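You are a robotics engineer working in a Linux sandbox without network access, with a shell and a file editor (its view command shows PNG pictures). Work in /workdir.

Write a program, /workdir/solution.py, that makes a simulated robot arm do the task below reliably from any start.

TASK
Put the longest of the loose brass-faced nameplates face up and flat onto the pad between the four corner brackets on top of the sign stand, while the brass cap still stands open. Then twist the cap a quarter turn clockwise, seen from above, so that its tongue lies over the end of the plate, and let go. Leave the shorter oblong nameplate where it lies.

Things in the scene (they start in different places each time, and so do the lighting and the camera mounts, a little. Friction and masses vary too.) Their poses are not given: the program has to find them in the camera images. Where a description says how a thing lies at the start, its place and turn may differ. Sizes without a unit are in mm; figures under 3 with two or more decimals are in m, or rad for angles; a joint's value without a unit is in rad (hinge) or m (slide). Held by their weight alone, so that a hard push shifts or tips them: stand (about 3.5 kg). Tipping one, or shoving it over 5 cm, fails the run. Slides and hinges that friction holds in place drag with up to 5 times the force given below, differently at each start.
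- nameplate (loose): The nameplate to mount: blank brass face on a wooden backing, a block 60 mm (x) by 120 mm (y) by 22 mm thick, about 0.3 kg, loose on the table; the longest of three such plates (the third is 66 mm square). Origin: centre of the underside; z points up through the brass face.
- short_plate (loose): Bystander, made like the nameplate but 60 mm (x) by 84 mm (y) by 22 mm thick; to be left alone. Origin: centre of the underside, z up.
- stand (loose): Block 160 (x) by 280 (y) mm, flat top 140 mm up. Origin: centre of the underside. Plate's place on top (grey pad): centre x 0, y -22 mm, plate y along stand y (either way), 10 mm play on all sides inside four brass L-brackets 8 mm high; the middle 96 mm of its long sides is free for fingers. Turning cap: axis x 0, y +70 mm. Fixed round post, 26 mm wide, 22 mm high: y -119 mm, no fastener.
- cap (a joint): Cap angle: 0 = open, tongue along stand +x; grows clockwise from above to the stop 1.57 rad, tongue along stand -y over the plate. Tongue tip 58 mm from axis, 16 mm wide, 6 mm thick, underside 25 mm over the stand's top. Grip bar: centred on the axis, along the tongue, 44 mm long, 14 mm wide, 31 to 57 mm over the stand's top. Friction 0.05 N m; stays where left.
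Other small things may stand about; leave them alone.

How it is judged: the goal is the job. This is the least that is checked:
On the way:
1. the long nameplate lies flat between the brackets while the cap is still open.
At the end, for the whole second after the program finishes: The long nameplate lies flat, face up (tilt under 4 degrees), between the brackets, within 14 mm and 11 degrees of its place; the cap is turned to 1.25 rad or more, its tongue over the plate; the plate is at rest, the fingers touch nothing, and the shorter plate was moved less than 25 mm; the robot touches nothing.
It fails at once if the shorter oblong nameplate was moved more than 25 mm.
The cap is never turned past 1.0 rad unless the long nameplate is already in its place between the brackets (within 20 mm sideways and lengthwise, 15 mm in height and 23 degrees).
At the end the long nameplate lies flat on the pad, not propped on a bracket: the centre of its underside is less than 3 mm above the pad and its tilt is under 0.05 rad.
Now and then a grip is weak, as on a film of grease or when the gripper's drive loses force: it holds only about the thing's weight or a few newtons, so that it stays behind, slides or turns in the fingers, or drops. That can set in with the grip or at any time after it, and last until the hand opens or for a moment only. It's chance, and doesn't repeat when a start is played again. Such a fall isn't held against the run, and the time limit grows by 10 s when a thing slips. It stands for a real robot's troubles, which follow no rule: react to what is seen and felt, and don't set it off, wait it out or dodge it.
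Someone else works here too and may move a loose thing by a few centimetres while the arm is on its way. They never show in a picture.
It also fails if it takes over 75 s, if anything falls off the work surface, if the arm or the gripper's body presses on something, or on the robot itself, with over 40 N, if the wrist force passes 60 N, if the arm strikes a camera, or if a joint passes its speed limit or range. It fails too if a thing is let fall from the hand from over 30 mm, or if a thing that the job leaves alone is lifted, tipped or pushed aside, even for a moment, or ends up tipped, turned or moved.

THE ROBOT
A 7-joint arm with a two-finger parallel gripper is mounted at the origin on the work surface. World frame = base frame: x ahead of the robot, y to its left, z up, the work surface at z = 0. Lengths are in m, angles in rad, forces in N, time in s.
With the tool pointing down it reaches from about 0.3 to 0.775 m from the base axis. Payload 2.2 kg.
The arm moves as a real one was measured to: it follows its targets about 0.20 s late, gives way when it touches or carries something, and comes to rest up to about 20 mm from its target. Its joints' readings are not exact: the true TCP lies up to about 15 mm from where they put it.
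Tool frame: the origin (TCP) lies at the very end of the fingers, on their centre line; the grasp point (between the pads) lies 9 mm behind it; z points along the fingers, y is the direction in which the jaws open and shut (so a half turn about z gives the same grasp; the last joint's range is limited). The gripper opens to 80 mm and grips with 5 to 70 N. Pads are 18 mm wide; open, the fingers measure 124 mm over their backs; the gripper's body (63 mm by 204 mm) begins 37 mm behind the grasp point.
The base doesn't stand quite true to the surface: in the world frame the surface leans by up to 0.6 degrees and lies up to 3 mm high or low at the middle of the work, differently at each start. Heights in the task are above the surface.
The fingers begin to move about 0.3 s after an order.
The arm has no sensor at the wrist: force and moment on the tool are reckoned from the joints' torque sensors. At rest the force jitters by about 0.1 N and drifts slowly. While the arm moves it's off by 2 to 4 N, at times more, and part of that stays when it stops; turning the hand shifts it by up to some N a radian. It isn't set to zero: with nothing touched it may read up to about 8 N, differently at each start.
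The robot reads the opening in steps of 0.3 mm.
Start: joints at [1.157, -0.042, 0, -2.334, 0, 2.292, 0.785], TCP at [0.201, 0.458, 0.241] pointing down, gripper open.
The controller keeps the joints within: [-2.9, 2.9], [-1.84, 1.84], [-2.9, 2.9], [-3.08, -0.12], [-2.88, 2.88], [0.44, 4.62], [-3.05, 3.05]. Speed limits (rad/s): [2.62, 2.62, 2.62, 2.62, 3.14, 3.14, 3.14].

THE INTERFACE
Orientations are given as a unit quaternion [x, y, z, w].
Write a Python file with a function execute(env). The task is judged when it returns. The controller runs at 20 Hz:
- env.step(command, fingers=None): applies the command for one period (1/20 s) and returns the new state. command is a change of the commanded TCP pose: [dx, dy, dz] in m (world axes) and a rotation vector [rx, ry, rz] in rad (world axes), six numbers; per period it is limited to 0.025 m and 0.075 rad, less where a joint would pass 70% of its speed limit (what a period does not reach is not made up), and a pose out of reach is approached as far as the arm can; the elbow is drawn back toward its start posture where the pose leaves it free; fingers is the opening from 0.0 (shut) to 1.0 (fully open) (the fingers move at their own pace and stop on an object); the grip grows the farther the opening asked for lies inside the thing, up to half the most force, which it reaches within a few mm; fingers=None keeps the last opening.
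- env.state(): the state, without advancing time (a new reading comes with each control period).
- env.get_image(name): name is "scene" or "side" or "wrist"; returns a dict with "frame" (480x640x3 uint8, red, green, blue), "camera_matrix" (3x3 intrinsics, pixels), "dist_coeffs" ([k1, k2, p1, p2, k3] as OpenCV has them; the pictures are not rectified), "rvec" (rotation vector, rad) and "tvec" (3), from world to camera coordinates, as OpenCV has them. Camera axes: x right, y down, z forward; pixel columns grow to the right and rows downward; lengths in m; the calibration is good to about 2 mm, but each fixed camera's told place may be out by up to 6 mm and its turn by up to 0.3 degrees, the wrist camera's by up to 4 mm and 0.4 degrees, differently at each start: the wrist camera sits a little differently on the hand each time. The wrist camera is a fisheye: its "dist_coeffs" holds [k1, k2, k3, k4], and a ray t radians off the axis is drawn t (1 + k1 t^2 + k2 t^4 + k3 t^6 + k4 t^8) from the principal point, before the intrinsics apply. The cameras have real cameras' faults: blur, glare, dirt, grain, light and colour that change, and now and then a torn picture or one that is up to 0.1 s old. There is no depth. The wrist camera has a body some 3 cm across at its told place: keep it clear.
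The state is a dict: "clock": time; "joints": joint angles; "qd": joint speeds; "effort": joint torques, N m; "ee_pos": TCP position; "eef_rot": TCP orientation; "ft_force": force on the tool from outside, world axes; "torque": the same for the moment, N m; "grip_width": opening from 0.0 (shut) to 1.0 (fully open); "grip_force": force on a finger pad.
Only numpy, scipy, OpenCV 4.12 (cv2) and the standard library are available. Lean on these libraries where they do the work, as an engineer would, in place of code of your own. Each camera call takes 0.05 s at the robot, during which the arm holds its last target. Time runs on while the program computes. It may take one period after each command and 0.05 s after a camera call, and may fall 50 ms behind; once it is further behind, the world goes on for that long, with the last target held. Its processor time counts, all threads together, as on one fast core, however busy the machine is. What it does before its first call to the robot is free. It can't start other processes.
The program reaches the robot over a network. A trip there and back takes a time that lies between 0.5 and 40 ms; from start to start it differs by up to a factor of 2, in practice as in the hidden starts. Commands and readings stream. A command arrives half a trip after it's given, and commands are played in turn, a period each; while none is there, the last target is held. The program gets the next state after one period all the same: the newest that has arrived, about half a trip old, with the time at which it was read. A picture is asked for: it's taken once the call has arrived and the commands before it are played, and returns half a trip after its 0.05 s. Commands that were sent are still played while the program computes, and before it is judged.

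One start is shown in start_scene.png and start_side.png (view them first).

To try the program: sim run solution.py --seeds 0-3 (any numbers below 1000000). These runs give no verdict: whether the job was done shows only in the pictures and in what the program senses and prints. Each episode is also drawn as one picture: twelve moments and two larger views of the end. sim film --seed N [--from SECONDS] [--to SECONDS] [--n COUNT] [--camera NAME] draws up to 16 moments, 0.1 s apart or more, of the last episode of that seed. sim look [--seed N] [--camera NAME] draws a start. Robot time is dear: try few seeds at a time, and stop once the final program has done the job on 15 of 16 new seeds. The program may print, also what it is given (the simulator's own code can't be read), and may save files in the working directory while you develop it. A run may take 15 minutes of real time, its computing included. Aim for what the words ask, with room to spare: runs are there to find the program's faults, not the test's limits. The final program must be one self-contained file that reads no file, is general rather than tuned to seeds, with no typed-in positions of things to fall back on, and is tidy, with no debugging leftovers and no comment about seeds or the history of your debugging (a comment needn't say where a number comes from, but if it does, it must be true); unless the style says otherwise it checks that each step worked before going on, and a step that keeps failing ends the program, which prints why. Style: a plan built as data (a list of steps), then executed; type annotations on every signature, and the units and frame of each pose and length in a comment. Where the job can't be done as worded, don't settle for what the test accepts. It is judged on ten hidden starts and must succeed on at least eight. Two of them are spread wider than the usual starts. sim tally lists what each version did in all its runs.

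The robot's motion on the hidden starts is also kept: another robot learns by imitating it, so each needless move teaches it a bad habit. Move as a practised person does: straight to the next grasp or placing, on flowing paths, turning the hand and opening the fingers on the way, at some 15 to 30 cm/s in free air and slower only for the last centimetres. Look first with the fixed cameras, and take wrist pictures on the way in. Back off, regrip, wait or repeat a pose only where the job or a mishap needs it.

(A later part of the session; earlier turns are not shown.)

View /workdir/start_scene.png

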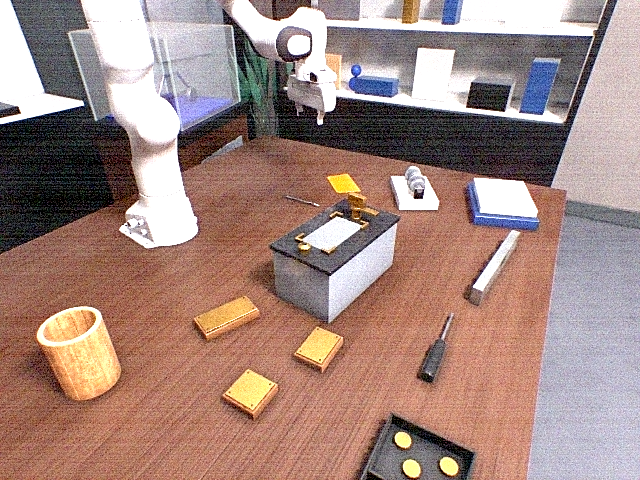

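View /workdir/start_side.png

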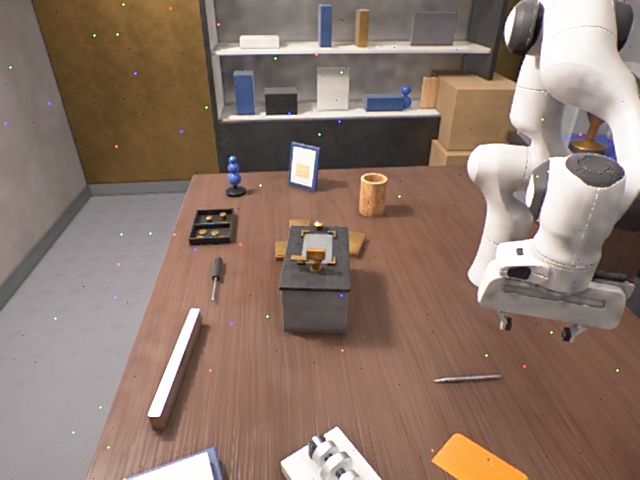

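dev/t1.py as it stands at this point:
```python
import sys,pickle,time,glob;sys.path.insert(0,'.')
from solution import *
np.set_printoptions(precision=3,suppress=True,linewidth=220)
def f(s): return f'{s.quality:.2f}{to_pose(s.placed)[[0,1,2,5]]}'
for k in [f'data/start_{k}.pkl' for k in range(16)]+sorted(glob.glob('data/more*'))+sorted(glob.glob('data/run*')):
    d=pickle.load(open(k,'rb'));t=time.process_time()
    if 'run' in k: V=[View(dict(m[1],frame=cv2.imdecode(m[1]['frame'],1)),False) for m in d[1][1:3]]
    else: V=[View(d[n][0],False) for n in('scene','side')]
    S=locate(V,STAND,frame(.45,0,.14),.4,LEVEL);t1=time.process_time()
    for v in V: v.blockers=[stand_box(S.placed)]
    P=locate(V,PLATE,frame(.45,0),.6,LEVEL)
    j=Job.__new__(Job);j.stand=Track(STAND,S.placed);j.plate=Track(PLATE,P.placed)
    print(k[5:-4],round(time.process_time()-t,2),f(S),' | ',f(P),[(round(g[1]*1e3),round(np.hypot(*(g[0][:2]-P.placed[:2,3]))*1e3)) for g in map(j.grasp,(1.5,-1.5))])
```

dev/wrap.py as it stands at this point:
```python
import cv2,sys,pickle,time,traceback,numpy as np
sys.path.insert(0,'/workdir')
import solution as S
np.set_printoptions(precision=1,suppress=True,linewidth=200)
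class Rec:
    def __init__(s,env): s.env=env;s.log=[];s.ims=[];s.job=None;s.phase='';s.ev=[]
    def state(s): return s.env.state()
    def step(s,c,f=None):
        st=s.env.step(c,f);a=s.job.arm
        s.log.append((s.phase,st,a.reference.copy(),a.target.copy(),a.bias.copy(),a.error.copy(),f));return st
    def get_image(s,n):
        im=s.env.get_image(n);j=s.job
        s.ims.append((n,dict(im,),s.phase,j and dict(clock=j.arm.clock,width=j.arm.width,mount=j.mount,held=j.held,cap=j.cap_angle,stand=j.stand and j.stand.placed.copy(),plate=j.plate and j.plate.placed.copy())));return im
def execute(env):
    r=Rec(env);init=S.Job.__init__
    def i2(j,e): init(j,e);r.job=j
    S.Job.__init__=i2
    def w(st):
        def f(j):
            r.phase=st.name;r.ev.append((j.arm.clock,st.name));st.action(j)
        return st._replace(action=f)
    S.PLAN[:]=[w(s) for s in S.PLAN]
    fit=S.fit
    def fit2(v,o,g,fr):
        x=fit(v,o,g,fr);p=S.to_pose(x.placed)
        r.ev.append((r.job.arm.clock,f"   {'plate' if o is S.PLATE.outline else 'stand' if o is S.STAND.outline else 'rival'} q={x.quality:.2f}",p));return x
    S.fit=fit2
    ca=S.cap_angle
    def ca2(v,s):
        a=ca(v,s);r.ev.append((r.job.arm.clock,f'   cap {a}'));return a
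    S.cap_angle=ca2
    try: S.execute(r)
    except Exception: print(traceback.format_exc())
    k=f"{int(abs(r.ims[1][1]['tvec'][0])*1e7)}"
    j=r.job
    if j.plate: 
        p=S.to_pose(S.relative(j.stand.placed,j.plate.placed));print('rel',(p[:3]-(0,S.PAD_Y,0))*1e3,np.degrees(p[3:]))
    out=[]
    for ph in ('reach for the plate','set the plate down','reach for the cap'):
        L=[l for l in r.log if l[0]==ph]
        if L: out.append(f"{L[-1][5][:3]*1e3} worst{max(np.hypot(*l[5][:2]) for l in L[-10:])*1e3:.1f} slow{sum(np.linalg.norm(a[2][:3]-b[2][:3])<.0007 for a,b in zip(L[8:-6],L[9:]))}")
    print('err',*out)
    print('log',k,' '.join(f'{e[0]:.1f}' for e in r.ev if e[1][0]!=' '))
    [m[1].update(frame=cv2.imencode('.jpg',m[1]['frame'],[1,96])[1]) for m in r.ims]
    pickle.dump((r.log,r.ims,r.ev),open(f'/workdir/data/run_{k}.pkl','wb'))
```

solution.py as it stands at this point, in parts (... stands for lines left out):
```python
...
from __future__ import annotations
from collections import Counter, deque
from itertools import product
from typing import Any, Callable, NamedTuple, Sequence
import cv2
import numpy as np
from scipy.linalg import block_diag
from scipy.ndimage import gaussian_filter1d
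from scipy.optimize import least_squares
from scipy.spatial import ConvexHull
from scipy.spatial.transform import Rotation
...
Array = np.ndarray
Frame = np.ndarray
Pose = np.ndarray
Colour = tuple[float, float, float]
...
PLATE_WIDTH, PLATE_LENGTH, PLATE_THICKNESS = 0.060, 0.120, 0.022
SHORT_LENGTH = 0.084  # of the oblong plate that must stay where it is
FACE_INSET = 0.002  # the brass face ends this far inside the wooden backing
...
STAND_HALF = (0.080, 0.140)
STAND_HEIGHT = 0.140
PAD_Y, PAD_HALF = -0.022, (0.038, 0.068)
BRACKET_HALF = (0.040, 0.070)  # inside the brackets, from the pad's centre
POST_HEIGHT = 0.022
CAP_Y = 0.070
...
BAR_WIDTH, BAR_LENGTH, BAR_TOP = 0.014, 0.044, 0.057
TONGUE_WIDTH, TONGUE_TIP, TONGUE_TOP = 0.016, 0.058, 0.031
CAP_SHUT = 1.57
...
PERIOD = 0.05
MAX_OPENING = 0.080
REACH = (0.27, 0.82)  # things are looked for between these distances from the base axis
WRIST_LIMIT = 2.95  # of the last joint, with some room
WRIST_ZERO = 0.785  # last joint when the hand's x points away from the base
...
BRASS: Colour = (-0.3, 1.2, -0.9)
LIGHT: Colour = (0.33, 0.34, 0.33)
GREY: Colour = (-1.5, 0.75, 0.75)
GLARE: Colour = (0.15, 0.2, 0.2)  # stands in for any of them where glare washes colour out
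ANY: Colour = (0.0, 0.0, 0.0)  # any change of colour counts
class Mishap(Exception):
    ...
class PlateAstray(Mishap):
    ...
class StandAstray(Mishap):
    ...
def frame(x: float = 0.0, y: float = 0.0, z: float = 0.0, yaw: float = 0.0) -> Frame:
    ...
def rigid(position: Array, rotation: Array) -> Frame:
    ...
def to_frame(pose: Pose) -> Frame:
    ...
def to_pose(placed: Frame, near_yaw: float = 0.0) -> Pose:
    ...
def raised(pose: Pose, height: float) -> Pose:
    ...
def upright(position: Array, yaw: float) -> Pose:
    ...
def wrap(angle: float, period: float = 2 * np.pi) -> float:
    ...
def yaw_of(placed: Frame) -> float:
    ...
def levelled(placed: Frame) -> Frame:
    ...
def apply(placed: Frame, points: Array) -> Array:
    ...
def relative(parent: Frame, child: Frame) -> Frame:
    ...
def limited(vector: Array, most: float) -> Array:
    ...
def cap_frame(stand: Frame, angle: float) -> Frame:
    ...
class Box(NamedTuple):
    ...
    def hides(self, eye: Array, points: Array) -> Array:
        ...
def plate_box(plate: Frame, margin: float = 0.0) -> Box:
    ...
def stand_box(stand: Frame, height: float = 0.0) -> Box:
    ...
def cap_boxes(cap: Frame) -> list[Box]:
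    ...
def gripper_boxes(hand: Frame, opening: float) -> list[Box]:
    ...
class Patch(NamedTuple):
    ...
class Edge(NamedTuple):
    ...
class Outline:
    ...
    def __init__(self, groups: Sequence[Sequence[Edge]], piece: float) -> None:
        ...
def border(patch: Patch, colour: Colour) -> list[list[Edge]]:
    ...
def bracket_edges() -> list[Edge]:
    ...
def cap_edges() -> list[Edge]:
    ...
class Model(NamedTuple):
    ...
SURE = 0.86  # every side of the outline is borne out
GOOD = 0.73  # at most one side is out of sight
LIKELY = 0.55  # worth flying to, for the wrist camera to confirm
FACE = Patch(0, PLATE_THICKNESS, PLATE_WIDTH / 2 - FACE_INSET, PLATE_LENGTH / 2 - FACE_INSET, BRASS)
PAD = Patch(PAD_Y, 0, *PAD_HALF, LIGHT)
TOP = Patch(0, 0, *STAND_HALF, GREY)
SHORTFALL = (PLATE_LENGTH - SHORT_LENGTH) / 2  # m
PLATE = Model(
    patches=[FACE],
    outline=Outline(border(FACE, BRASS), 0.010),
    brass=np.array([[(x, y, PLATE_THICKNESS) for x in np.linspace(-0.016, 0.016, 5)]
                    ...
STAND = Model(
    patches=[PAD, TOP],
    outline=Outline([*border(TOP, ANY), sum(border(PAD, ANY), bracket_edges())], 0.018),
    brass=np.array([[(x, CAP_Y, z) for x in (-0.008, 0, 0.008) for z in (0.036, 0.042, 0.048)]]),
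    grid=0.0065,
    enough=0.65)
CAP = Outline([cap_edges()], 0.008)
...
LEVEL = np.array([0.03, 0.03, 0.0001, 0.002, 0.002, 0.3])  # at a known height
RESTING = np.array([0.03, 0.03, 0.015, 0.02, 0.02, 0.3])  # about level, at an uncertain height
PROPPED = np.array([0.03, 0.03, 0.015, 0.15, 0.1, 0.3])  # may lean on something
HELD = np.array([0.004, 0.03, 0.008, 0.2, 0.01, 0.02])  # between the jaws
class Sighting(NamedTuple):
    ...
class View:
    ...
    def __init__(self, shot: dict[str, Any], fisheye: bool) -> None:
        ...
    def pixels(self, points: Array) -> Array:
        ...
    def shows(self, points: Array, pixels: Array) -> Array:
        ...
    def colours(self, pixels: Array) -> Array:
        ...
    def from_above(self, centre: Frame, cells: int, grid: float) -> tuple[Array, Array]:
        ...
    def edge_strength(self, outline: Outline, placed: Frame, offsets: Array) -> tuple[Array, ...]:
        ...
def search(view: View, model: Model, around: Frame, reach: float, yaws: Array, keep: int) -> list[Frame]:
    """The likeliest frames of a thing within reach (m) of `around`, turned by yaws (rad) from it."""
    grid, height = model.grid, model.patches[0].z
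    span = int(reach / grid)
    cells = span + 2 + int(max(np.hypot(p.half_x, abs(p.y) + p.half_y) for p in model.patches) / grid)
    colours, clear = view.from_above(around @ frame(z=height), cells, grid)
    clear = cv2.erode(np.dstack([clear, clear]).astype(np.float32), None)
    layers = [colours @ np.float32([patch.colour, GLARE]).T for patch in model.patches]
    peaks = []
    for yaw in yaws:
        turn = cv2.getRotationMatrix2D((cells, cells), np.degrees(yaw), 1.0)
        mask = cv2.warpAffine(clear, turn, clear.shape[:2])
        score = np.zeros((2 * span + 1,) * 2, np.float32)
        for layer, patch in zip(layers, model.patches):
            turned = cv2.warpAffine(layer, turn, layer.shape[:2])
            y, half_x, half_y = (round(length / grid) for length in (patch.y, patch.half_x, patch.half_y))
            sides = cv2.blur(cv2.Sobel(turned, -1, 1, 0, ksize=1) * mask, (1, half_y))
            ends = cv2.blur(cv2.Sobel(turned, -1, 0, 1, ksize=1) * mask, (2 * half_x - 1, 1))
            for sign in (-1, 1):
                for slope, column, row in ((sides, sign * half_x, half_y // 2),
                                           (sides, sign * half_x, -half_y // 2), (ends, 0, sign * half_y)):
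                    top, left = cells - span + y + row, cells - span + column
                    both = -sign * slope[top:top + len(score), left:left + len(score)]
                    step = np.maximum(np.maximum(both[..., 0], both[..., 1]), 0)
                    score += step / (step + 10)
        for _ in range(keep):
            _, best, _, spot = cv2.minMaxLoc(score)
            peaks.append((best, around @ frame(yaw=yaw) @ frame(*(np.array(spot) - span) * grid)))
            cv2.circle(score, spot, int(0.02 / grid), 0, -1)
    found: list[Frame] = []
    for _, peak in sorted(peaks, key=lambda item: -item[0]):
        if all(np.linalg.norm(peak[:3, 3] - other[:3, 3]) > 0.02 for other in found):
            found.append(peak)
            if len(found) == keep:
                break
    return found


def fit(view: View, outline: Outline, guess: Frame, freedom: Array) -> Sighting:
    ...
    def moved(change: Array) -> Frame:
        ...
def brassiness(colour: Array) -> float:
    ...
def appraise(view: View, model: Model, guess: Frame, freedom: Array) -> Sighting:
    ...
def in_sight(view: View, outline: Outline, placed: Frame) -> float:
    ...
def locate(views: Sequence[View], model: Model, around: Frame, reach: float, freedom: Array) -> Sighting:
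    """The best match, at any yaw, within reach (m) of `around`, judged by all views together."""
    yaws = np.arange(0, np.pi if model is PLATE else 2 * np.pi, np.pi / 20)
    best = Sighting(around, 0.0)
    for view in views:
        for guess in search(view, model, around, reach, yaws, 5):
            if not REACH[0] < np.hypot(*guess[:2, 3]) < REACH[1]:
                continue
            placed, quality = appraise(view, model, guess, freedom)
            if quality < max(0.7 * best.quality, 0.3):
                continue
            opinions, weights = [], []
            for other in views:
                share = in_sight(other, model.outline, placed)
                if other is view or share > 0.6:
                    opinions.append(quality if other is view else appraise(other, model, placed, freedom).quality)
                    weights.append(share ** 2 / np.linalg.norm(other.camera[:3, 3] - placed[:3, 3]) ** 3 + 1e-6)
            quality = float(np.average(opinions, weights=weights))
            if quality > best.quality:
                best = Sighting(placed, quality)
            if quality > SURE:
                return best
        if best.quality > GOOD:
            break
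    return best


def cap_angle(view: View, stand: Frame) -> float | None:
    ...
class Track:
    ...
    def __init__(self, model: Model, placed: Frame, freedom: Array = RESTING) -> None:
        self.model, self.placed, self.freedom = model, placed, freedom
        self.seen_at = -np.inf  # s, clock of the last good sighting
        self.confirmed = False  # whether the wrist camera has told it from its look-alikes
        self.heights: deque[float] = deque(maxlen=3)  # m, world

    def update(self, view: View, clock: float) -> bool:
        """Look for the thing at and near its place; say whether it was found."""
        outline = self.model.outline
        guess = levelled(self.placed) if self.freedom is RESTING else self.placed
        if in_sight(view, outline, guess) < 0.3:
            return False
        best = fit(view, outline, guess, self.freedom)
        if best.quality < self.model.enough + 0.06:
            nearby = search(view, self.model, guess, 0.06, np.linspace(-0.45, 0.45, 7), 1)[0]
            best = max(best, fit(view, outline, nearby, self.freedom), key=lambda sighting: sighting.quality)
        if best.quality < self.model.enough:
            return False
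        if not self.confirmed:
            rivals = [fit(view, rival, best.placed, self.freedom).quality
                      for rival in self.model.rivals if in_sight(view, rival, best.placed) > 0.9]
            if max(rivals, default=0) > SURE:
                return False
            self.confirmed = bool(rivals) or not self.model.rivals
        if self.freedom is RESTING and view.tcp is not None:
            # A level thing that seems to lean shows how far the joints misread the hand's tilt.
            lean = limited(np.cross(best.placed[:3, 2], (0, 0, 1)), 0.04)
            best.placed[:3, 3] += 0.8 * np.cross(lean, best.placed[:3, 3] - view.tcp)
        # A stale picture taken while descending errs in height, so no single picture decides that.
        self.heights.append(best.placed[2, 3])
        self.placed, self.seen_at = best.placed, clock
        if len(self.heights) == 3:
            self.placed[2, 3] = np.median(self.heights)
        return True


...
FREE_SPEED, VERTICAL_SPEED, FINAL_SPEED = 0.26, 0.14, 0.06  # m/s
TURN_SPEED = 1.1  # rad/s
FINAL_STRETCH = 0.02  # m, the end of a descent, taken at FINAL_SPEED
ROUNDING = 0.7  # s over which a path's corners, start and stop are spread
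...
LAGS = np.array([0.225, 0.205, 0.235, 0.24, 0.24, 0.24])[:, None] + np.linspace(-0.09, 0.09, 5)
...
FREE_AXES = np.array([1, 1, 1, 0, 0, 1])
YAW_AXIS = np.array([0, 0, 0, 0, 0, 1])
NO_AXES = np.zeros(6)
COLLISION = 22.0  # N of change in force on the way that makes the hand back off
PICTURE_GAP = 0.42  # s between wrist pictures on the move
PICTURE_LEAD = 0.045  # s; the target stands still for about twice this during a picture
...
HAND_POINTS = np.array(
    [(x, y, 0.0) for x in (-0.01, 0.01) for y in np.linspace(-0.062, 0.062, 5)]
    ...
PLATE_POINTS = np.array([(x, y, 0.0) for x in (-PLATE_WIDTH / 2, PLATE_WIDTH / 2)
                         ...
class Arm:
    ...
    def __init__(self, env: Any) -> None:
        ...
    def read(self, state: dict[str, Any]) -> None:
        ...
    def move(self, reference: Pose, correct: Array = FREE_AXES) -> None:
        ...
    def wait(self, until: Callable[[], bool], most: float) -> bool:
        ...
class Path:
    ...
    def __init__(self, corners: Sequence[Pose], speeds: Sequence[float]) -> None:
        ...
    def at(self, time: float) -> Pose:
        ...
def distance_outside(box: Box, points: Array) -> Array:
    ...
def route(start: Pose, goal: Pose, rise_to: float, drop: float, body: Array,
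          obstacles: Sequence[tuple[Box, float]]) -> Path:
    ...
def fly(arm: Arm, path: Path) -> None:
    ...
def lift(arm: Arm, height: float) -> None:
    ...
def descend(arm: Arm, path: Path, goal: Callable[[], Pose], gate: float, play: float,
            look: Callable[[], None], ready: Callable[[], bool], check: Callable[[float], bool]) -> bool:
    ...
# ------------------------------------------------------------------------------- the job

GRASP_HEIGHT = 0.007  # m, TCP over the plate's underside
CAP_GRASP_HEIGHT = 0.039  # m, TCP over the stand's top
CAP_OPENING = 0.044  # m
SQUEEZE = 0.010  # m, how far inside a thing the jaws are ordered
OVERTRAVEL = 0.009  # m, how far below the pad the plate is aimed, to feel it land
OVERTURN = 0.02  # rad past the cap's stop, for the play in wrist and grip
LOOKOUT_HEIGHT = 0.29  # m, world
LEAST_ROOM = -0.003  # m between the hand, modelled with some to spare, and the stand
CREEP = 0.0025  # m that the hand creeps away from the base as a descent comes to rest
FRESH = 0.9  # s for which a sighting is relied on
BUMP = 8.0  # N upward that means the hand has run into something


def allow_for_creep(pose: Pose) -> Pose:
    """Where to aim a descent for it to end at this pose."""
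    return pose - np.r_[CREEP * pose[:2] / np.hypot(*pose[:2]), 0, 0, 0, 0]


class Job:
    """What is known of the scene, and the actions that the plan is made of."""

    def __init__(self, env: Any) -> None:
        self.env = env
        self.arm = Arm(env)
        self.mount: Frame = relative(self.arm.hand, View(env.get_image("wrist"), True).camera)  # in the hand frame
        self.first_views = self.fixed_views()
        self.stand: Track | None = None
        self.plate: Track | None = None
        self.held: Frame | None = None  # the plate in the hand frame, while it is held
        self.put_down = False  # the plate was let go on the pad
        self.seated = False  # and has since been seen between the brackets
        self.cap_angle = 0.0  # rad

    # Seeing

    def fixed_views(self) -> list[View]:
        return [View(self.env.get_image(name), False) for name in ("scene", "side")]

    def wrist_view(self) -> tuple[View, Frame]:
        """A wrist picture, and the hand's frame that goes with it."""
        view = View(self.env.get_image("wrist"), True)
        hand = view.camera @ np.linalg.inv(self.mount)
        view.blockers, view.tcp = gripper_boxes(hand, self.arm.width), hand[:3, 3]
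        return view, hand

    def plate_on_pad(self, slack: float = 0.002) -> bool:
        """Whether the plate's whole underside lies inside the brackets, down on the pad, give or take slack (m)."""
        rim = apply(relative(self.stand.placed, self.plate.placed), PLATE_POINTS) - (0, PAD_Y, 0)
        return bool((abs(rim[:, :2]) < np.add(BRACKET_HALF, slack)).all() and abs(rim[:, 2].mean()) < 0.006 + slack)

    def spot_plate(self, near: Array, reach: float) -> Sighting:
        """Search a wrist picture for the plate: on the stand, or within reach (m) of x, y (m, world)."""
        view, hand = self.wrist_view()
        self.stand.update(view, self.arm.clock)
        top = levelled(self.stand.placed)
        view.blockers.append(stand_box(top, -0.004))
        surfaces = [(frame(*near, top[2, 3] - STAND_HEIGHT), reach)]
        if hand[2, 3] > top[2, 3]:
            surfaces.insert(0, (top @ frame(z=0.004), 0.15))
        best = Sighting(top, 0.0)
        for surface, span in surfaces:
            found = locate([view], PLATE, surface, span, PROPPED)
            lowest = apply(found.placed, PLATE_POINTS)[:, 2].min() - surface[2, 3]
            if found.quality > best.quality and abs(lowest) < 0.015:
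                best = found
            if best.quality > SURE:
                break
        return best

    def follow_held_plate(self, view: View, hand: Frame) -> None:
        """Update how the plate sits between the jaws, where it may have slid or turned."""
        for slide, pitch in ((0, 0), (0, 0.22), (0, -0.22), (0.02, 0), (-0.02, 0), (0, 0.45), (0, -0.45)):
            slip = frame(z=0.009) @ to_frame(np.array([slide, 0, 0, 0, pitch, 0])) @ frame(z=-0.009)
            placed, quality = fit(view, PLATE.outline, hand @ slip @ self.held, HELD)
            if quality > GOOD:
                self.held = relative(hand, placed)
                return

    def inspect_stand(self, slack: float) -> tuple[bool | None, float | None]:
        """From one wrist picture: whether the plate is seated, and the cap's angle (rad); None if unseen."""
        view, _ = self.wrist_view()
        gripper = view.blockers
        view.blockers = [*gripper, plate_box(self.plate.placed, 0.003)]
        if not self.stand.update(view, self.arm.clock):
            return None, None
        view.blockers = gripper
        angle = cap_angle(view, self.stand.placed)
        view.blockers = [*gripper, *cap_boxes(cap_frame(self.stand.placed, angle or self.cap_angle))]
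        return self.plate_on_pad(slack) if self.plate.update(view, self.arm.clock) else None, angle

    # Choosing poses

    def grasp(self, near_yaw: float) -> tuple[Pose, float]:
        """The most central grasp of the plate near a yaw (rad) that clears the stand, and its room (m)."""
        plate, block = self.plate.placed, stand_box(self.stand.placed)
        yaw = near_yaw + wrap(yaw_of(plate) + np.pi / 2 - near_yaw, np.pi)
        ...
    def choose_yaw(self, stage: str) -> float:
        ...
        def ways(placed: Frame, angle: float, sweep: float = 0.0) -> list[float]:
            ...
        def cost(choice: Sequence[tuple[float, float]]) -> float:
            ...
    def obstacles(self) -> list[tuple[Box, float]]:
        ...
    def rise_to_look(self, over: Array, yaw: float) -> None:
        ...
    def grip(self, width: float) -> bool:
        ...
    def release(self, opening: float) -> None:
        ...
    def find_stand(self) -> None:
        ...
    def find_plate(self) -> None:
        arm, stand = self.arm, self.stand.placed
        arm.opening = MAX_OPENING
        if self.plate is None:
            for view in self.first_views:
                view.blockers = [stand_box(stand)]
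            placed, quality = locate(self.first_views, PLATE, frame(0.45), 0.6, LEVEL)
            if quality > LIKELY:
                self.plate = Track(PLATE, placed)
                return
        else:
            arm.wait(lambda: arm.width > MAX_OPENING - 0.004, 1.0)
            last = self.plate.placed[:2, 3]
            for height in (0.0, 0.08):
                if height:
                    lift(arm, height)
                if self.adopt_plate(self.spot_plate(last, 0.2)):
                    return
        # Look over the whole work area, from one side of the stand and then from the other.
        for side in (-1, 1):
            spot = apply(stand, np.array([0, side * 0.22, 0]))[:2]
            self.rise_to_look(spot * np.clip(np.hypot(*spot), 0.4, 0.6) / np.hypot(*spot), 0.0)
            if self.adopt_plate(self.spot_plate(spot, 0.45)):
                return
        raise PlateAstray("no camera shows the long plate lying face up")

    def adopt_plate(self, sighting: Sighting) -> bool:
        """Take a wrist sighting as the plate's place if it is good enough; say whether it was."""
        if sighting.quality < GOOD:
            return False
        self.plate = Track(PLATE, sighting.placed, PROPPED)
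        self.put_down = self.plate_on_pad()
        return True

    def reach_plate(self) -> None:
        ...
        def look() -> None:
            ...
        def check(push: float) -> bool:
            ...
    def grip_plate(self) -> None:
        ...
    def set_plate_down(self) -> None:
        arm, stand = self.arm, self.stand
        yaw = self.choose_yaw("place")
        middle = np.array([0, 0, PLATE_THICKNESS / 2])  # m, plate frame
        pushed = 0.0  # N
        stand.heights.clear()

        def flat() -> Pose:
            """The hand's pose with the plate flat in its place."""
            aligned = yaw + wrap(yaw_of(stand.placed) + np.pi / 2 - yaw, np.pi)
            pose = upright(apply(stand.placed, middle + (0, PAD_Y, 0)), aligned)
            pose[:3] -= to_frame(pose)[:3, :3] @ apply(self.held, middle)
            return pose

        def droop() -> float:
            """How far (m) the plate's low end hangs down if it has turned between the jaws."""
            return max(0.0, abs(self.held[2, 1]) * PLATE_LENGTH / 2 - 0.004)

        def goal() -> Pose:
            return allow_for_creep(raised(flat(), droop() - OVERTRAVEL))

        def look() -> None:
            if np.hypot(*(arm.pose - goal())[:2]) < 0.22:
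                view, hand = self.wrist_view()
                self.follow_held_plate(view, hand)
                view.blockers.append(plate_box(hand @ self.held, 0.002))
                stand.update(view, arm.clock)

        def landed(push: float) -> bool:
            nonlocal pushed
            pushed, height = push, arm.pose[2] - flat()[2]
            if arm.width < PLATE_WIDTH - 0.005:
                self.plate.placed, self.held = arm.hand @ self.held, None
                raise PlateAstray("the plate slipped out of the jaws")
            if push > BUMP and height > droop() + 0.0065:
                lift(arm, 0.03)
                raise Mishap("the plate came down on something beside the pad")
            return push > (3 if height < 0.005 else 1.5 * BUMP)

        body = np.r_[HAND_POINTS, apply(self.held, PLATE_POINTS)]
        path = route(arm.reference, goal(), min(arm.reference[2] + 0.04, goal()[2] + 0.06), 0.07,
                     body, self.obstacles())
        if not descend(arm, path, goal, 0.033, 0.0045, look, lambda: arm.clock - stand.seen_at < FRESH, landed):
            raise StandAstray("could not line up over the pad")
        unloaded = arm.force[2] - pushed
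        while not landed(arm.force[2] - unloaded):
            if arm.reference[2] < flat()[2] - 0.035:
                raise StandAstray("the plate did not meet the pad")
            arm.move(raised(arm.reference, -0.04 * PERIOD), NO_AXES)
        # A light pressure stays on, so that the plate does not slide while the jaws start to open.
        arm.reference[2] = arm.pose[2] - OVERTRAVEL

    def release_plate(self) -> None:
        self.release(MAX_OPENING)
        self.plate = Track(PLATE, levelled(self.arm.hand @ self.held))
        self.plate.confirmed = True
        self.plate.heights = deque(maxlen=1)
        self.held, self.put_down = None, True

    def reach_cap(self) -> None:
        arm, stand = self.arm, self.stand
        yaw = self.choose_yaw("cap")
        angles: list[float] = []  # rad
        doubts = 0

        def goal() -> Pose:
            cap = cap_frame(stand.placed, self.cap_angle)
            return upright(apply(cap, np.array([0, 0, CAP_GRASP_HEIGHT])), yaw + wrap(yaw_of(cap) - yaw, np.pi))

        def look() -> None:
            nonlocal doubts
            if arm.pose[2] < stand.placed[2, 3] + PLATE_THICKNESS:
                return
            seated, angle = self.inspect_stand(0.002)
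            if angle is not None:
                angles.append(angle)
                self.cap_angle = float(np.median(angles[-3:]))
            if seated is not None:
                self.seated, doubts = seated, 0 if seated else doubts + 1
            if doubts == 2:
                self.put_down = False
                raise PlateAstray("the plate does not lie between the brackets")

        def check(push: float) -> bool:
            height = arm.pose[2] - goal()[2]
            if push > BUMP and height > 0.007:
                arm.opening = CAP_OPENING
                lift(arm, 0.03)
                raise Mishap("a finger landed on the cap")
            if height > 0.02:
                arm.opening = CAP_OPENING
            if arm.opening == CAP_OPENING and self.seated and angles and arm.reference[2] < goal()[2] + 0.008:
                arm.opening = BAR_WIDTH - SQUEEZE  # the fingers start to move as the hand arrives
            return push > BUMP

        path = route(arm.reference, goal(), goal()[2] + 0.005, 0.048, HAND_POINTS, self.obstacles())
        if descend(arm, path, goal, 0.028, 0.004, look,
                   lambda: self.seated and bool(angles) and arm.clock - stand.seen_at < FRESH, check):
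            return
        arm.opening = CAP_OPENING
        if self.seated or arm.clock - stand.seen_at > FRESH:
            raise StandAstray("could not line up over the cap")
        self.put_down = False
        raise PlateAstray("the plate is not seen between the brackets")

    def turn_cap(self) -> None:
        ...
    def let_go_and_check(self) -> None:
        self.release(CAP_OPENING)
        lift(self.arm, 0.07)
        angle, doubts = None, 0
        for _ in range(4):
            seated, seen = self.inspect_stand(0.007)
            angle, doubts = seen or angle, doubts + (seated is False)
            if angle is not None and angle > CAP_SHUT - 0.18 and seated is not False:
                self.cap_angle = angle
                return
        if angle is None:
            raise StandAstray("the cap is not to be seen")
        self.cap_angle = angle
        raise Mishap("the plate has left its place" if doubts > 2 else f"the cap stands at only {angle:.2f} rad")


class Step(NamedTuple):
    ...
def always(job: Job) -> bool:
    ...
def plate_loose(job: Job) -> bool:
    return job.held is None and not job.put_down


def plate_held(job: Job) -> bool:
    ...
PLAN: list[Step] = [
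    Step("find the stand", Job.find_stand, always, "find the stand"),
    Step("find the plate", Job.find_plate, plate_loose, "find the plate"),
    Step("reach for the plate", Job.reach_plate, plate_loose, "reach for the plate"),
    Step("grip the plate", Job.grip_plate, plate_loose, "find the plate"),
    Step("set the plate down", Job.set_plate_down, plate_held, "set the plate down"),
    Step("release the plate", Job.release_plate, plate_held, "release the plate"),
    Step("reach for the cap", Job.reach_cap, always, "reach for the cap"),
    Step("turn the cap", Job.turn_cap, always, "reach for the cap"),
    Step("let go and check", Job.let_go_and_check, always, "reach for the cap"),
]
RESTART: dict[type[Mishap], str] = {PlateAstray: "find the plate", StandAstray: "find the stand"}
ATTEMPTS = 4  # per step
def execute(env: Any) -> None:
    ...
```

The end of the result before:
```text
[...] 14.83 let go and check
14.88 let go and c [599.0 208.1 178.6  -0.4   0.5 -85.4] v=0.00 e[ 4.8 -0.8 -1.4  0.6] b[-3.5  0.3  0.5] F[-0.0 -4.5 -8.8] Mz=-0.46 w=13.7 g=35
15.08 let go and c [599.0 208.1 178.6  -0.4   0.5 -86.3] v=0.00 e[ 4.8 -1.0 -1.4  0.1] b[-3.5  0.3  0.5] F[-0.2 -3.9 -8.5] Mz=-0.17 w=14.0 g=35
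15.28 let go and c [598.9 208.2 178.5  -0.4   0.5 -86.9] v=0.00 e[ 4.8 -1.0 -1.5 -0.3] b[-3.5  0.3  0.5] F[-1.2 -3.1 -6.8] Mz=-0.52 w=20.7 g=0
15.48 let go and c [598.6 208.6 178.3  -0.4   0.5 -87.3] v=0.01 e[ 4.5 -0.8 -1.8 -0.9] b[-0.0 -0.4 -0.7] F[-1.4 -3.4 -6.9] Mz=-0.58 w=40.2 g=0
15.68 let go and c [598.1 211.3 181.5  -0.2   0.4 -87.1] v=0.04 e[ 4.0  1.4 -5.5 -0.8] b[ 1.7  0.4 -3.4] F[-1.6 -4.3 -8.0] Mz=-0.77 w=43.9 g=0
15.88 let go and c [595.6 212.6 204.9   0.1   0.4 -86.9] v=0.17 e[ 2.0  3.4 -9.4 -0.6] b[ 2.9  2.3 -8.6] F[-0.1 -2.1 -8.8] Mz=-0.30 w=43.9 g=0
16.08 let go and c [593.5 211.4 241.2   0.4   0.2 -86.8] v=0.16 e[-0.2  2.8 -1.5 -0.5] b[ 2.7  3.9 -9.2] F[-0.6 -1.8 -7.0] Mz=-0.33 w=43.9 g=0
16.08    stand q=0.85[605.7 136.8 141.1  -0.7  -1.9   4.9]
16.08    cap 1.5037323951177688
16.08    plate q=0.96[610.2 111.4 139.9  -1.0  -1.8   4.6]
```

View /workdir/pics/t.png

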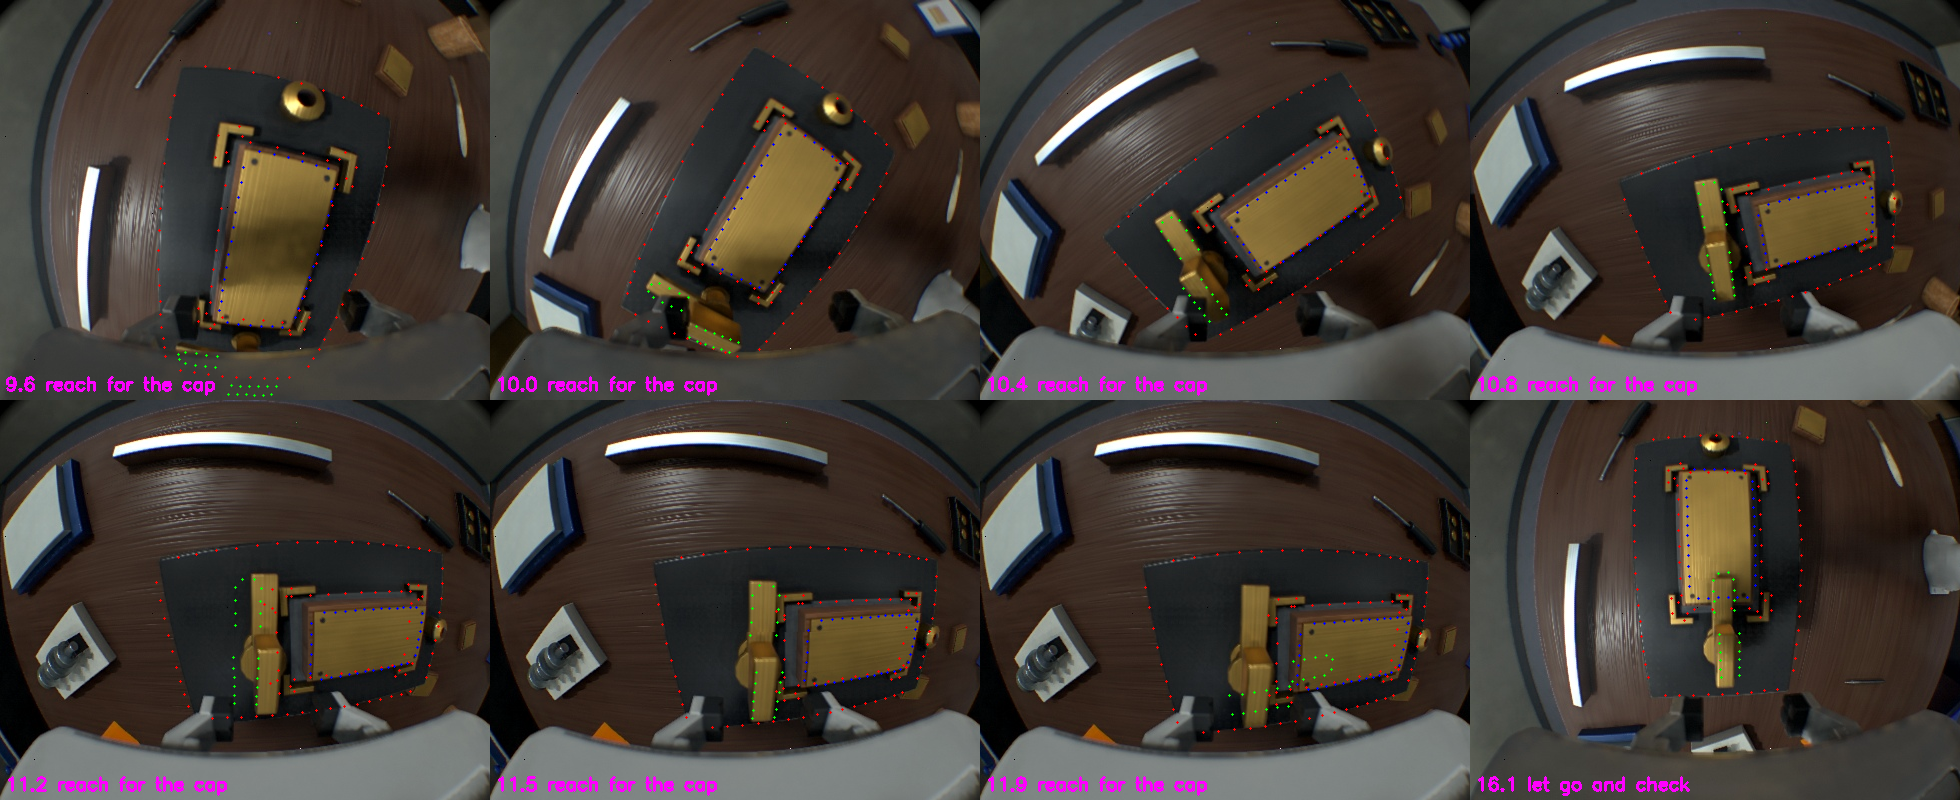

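```bash
cd /workdir && python3 - <<'E'
s=open('solution.py').read()
def rep(a,b,n=1):
    global s
    assert s.count(a)==n,(a,s.count(a))
    s=s.replace(a,b)
def between(a,b,new):
    global s
    i=s.index(a);j=s.index(b,i);s=s[:i]+new+s[j:]
# search
rep('''                    both = -sign * slope[top:top + len(score), left:left + len(score)]
                    step = np.maximum(np.maximum(both[..., 0], both[..., 1]), 0)
                    score += step / (step + 10)
        for _ in range(keep):
            _, best, _, spot = cv2.minMaxLoc(score)
''','''                    window = np.s_[top:top + len(score), left:left + len(score)]
                    both = -sign * slope[window]
                    step = np.maximum(np.maximum(both[..., 0], both[..., 1]), 0)
                    score += np.maximum(step / (step + 10), unseen[window])
        base = np.linalg.inv(around @ frame(yaw=yaw))[:2, 3]
        radius = np.hypot(ticks - base[0], ticks[:, None] - base[1])
        score *= (REACH[0] < radius) & (radius < REACH[1])
        for _ in range(keep):
            _, best, _, spot = cv2.minMaxLoc(score)
''')
rep('''        score = np.zeros((2 * span + 1,) * 2, np.float32)
''','''        unseen = 0.35 * (1 - mask[..., 0])  # an edge that is out of sight earns part of its score
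        score = np.zeros((len(ticks), len(ticks)), np.float32)
''')
rep('''    peaks = []
''','''    ticks = np.arange(-span, span + 1) * grid
    peaks = []
''')
rep('frame(*(np.array(spot) - span) * grid)','frame(*ticks[list(spot)])')
rep('''            if not REACH[0] < np.hypot(*guess[:2, 3]) < REACH[1]:
                continue
''','')
# track
rep('''        self.heights: deque[float] = deque(maxlen=3)  # m, world
''','''        self.sighted: Frame = placed  # exactly as the last picture had it
        self.recent: deque[Array] = deque(maxlen=3)  # m, world
''')
between('        if self.freedom is RESTING and view.tcp','# ------','''        self.sighted, self.placed, self.seen_at = best.placed, best.placed.copy(), clock
        position = self.placed[:3, 3]
        if self.freedom is RESTING:
            # A level thing that seems to lean shows how far the joints misread the hand's tilt.
            lean = limited(np.cross(self.placed[:3, 2], (0, 0, 1)), 0.04)
            position += 0.8 * np.cross(lean, position - view.tcp)
        # A picture may be stale or misread, so a single one counts for little unless the thing has moved.
        if self.recent and np.hypot(*(position - self.recent[-1])[:2]) > 0.015:
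            self.recent.clear()
        self.recent.append(position.copy())
        if len(self.recent) == 3:
            typical = np.median(self.recent, axis=0)
            position[:] = typical + np.r_[limited((position - typical)[:2], 0.0025), 0]
        return True


''')
rep('stand.heights.clear()','stand.recent.clear()')
rep('CREEP = 0.0025','CREEP = 0.0035')
# job state
rep('''        self.put_down = False  # the plate was let go on the pad
        self.seated = False  # and has since been seen between the brackets
''','''        self.laid: Frame | None = None  # the plate in the stand frame, once it is let go on the pad
        self.seated = False  # whether it has since been seen between the brackets
        self.bumped = False  # whether it was lifted again for landing too high
''')
between('    def plate_on_pad','    def spot_plate','')
rep('class Job:','''def between_brackets(plate: Frame, slack: float) -> bool:
    """Whether a plate (stand frame) lies on the pad and inside the brackets, give or take slack (m)."""
    rim = apply(plate, PLATE_POINTS) - (0, PAD_Y, 0)
    return bool((abs(rim[:, :2]) < np.add(BRACKET_HALF, slack)).all() and abs(rim[:, 2].mean()) < 0.007)


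def flattened(plate: Frame) -> Frame:
    """A plate's frame (stand frame) laid flat on the stand's top."""
    return frame(*plate[:2, 3], 0, yaw_of(plate))


class Job:''')
between('        view.blockers = [*gripper, plate_box(self.plate.placed','    # Choosing','''        view.blockers = [*gripper, plate_box(self.stand.placed @ self.laid, 0.003)]
        if not self.stand.update(view, self.arm.clock):
            return None, None
        stand, view.blockers = self.stand.sighted, gripper
        angle = cap_angle(view, stand)
        view.blockers = [*gripper, *cap_boxes(cap_frame(stand, angle or self.cap_angle))]
        plate, quality = fit(view, PLATE.outline, stand @ self.laid, LEVEL)
        return between_brackets(relative(stand, plate), slack) if quality > GOOD else None, angle

''')
rep('''        self.put_down = self.plate_on_pad()
''','''        on_stand = relative(self.stand.sighted, sighting.placed)
        if between_brackets(on_stand, 0.0):
            self.laid = flattened(on_stand)
''')
between('''        self.plate = Track(PLATE, levelled(self.arm.hand''','    def reach_cap','''        self.plate.placed = self.arm.hand @ self.held
        self.held, self.laid = None, flattened(relative(levelled(self.stand.placed), self.plate.placed))
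        self.seated = False

''')
rep('''        doubts = 0

        def goal''','''        votes = 0  # pictures that show the plate seated, less those that show it not to be

        def goal''')
rep('nonlocal doubts','nonlocal votes')
rep('self.inspect_stand(0.002)','self.inspect_stand(0.001)')
rep('self.inspect_stand(0.007)','self.inspect_stand(0.004)')
rep('''                self.seated, doubts = seated, 0 if seated else doubts + 1
            if doubts == 2:
                self.put_down = False
''','''                votes += 1 if seated else -1
                self.seated = votes > 0
            if votes == -2:
                self.laid = None
''')
rep('        self.put_down = False\n','        self.laid = None\n')
rep('not job.put_down','job.laid is None')
between('            if push > BUMP and height > droop()','\n        body =','''            if push > BUMP and height > droop() + TOUCHDOWN * (1 + self.bumped):
                self.bumped = True
                lift(arm, 0.03)
                raise Mishap("the plate came down on something beside the pad")
            return push > (3 if height < TOUCHDOWN else 1.5 * BUMP)
''')
rep('OVERTURN = 0.02','TOUCHDOWN = 0.0065  # m; a plate that lands higher over the pad than this is on a bracket\nOVERTURN = 0.02')
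between('        # Look over the whole work area','        raise PlateAstray("no camera shows the long','''        for swing in LOOKOUT_SWINGS:
            azimuth = np.arctan2(stand[1, 3], stand[0, 3]) + swing
            spot = LOOKOUT_RADIUS * np.array([np.cos(azimuth), np.sin(azimuth)])
            self.rise_to_look(spot, azimuth)
            if self.adopt_plate(self.spot_plate(spot, 0.45)):
                return
''')
rep('LOOKOUT_HEIGHT = 0.29  # m, world','''LOOKOUT_HEIGHT, LOOKOUT_RADIUS = 0.29, 0.48  # m over the surface and from the base axis
LOOKOUT_SWINGS = (-0.6, -1.1, 0.0, 0.6)  # rad about the base axis, from the stand''')
open('solution.py','w').write(s)
w=open('dev/wrap.py').read()
w=w.replace("""    if j.plate: 
        p=S.to_pose(S.relative(j.stand.placed,j.plate.placed));print('rel',(p[:3]-(0,S.PAD_Y,0))*1e3,np.degrees(p[3:]))
""","""    if seen: print('rel',np.median(seen,0),'last',seen[-1])
""").replace("    try: S.execute(r)","""    seen=[];bb=S.between_brackets
    def bb2(p,sl):
        seen.append(np.array([p[0,3]*1e3,(p[1,3]-S.PAD_Y)*1e3,np.degrees(S.wrap(S.yaw_of(p),np.pi))]));return bb(p,sl)
    S.between_brackets=bb2
    try: S.execute(r)""")
open('dev/wrap.py','w').write(w)
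E
OMP_NUM_THREADS=1 python3 dev/t1.py 2>&1 | cut -c1-100
```

```text
start_0 0.55 0.82[ 0.506  0.267  0.14  -0.28 ]  |  0.81[ 0.649 -0.127  0.     0.281] [(172, 0), (212
start_1 0.52 0.90[0.652 0.172 0.14  0.264]  |  0.78[ 0.447 -0.227 -0.     2.799] [(212, 0), (247, 0)
start_2 0.45 0.93[ 0.617  0.127  0.14  -0.227]  |  0.78[ 0.696 -0.106 -0.     2.896] [(16, 0), (36, 
start_3 0.42 0.86[0.529 0.112 0.14  0.053]  |  0.97[ 0.473 -0.404 -0.    -0.074] [(285, 0), (325, 0)
start_4 0.46 0.86[ 0.665  0.15   0.14  -0.257]  |  0.92[ 0.434 -0.056 -0.    -0.037] [(65, 0), (65, 
start_5 0.5 0.92[ 0.484  0.121  0.14  -0.116]  |  0.78[ 0.479 -0.167 -0.     2.783] [(56, 0), (92, 0
start_6 0.48 0.78[ 0.547  0.045  0.14  -0.088]  |  0.93[ 0.539 -0.188 -0.     0.017] [(16, 8), (45, 
start_7 0.41 0.92[ 0.534  0.279  0.14  -0.186]  |  0.97[ 0.403 -0.471 -0.    -0.045] [(537, 0), (574
start_8 0.4 0.90[0.509 0.139 0.14  0.155]  |  0.97[ 0.554 -0.301 -0.     2.657] [(213, 0), (215, 0)]
start_9 0.47 0.86[0.656 0.184 0.14  0.175]  |  0.78[ 0.559 -0.038  0.     0.743] [(8, 32), (8, 32)]
start_10 0.51 0.87[ 0.657  0.149  0.14  -0.214]  |  0.78[ 0.557 -0.136 -0.     0.132] [(79, 0), (95,
start_11 0.43 0.91[ 0.593  0.047  0.14  -0.283]  |  0.94[ 0.544 -0.433 -0.     3.04 ] [(251, 0), (28
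start_12 0.5 0.84[ 0.591  0.197  0.14  -0.233]  |  0.94[ 0.528 -0.202 -0.     2.766] [(174, 0), (216
start_13 0.41 0.93[ 0.446  0.194  0.14  -0.141]  |  0.97[ 0.435 -0.099 -0.     0.124] [(70, 0), (101
start_14 0.55 0.86[0.474 0.214 0.14  0.226]  |  0.97[ 0.586 -0.131 -0.    -0.095] [(130, 0), (159, 0
start_15 0.47 0.86[ 0.625  0.102  0.14  -0.276]  |  0.90[ 0.579 -0.15  -0.     2.986] [(30, 0), (67,
more_3969443 0.39 0.90[ 0.433  0.237  0.14  -0.239]  |  0.97[ 0.512 -0.271 -0.     0.221] [(271, 0),
more_4043328 1.01 0.64[0.54  0.181 0.14  0.084]  |  0.71[ 0.376 -0.279  0.     2.938] [(244, 0), (28
more_4055997 0.38 0.92[ 0.574  0.034  0.14  -0.015]  |  0.95[ 0.544 -0.327 -0.     0.177] [(138, 0),
more_4063891 0.47 0.79[ 0.495  0.018  0.14  -0.091]  |  0.97[ 0.613 -0.194 -0.     0.252] [(15, 24),
more_4091289 0.44 0.91[ 0.664  0.017  0.14  -0.103]  |  0.90[ 0.48  -0.258  0.    -0.042] [(105, 0),
more_4161260 0.46 0.87[ 0.463  0.117  0.14  -0.082]  |  0.87[ 0.408 -0.356 -0.     0.122] [(252, 0),
more_4178595 0.47 0.75[ 0.54   0.077  0.14  -0.147]  |  0.97[ 0.603 -0.242 -0.     0.193] [(86, 0), 
more_4179175 0.44 0.93[ 0.634  0.1    0.14  -0.072]  |  0.78[ 0.527 -0.363 -0.     0.304] [(251, 0),
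more_4218511 0.41 0.87[ 0.505  0.249  0.14  -0.257]  |  0.97[ 0.548 -0.324 -0.     0.099] [(333, 0),
more_4236271 0.7 0.68[0.458 0.129 0.14  0.135]  |  0.84[ 0.567 -0.305 -0.     2.858] [(213, 0), (235
more_4236645 0.4 0.89[0.529 0.095 0.14  0.114]  |  0.97[ 0.474 -0.33  -0.     2.776] [(185, 0), (223
more_4240364 0.43 0.94[0.597 0.136 0.14  0.093]  |  0.77[ 0.573 -0.095 -0.     0.33 ] [(17, 12), (32
more_4255075 0.41 0.86[ 0.556  0.182  0.14  -0.274]  |  0.91[ 0.42  -0.094 -0.     0.181] [(87, 0), 
more_4270999 0.5 0.79[ 0.458  0.13   0.14  -0.304]  |  0.84[ 0.525 -0.413 -0.     0.484] [(311, 0), 
more_4275389 0.66 0.70[ 0.603  0.143  0.14  -0.119]  |  0.97[ 0.61  -0.106  0.     0.118] [(23, 0), 
more_4318689 0.4 0.90[0.497 0.116 0.14  0.032]  |  0.94[ 0.389 -0.203  0.     2.557] [(88, 0), (133,
more_4332001 0.43 0.90[ 0.424  0.049  0.14  -0.105]  |  0.82[ 0.605 -0.103 -0.     0.49 ] [(27, 0), 
more_4397699 0.4 0.87[0.426 0.182 0.14  0.279]  |  0.95[ 0.542 -0.08  -0.     0.353] [(59, 0), (95, 
more_4425222 0.42 0.93[0.572 0.189 0.14  0.015]  |  0.93[ 0.494 -0.201 -0.     2.62 ] [(158, 0), (18
more_4429034 0.7 0.69[ 0.463  0.09   0.14  -0.149]  |  0.78[ 0.46  -0.26   0.     0.061] [(123, 0), 
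more_4499408 0.71 0.60[ 0.546  0.223  0.14  -0.254]  |  0.80[ 0.516 -0.484 -0.     2.625] [(464, 0),
more_4506104 0.37 0.87[ 0.441  0.181  0.14  -0.097]  |  0.97[ 0.427 -0.14  -0.     0.326] [(103, 0),
more_4611507 0.46 0.88[ 0.549  0.13   0.14  -0.005]  |  0.97[ 0.628 -0.27  -0.     0.292] [(178, 0),
more_4623175 0.43 0.90[0.384 0.241 0.14  0.092]  |  0.97[ 0.641 -0.218 -0.     0.315] [(278, 0), (31
run_3969443 0.45 0.88[ 0.434  0.237  0.14  -0.231]  |  0.92[ 0.512 -0.271 -0.     0.215] [(271, 0), 
run_4098006 0.45 0.90[ 0.593  0.047  0.14  -0.282]  |  0.93[ 0.544 -0.433 -0.     3.046] [(251, 0), 
run_4110465 0.36 0.89[ 0.447  0.194  0.14  -0.143]  |  0.97[ 0.437 -0.1   -0.     0.115] [(70, 0), (
run_4175252 0.53 0.85[ 0.665  0.151  0.14  -0.25 ]  |  0.85[ 0.433 -0.056 -0.    -0.03 ] [(65, 0), (
run_4179175 0.54 0.85[ 0.633  0.099  0.14  -0.066]  |  0.78[ 0.527 -0.361 -0.     0.318] [(249, 0), 
run_4218511 0.48 0.85[ 0.505  0.249  0.14  -0.261]  |  0.96[ 0.548 -0.325 -0.     0.11 ] [(334, 0), 
run_4240364 0.43 0.92[0.597 0.136 0.14  0.092]  |  0.84[ 0.574 -0.095 -0.     0.324] [(17, 12), (34,
run_4255075 0.55 0.84[ 0.556  0.181  0.14  -0.271]  |  0.84[ 0.42  -0.094 -0.     0.192] [(86, 0), (
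run_4292612 0.52 0.76[ 0.506  0.267  0.14  -0.279]  |  0.80[ 0.649 -0.127  0.     0.28 ] [(172, 0), 
run_4320617 0.47 0.83[ 0.591  0.197  0.14  -0.235]  |  0.94[ 0.528 -0.203 -0.     2.769] [(175, 0), 
run_4355651 0.67 0.88[0.652 0.172 0.14  0.264]  |  0.72[ 0.447 -0.227 -0.     2.798] [(212, 0), (247
run_4386653 0.4 0.91[ 0.534  0.279  0.14  -0.178]  |  0.92[ 0.403 -0.471 -0.    -0.052] [(537, 0), (
run_4425222 0.43 0.88[0.572 0.189 0.14  0.017]  |  0.90[ 0.494 -0.2   -0.     2.627] [(156, 0), (185
run_4499408 0.77 0.38[ 0.546  0.223  0.14  -0.266]  |  0.80[ 0.516 -0.484 -0.     2.625] [(463, 0), 
run_4504857 0.52 0.86[ 0.625  0.102  0.14  -0.272]  |  0.81[ 0.579 -0.15  -0.     2.941] [(31, 0), (
run_4506104 0.42 0.86[ 0.441  0.182  0.14  -0.099]  |  0.95[ 0.427 -0.139 -0.     0.32 ] [(103, 0), 
run_4509396 0.55 0.86[0.474 0.214 0.14  0.225]  |  0.97[ 0.586 -0.131 -0.    -0.087] [(130, 0), (160
run_4527038 0.57 0.82[0.656 0.184 0.14  0.171]  |  0.76[ 0.559 -0.04   0.     0.74 ] [(9, 32), (9, 3
run_4611507 0.5 0.86[ 0.549  0.13   0.14  -0.007]  |  0.96[ 0.628 -0.27  -0.     0.295] [(178, 0), (
run_4640508 0.56 0.84[ 0.658  0.157  0.14  -0.228]  |  0.78[ 0.556 -0.135 -0.     0.133] [(88, 0), (
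```

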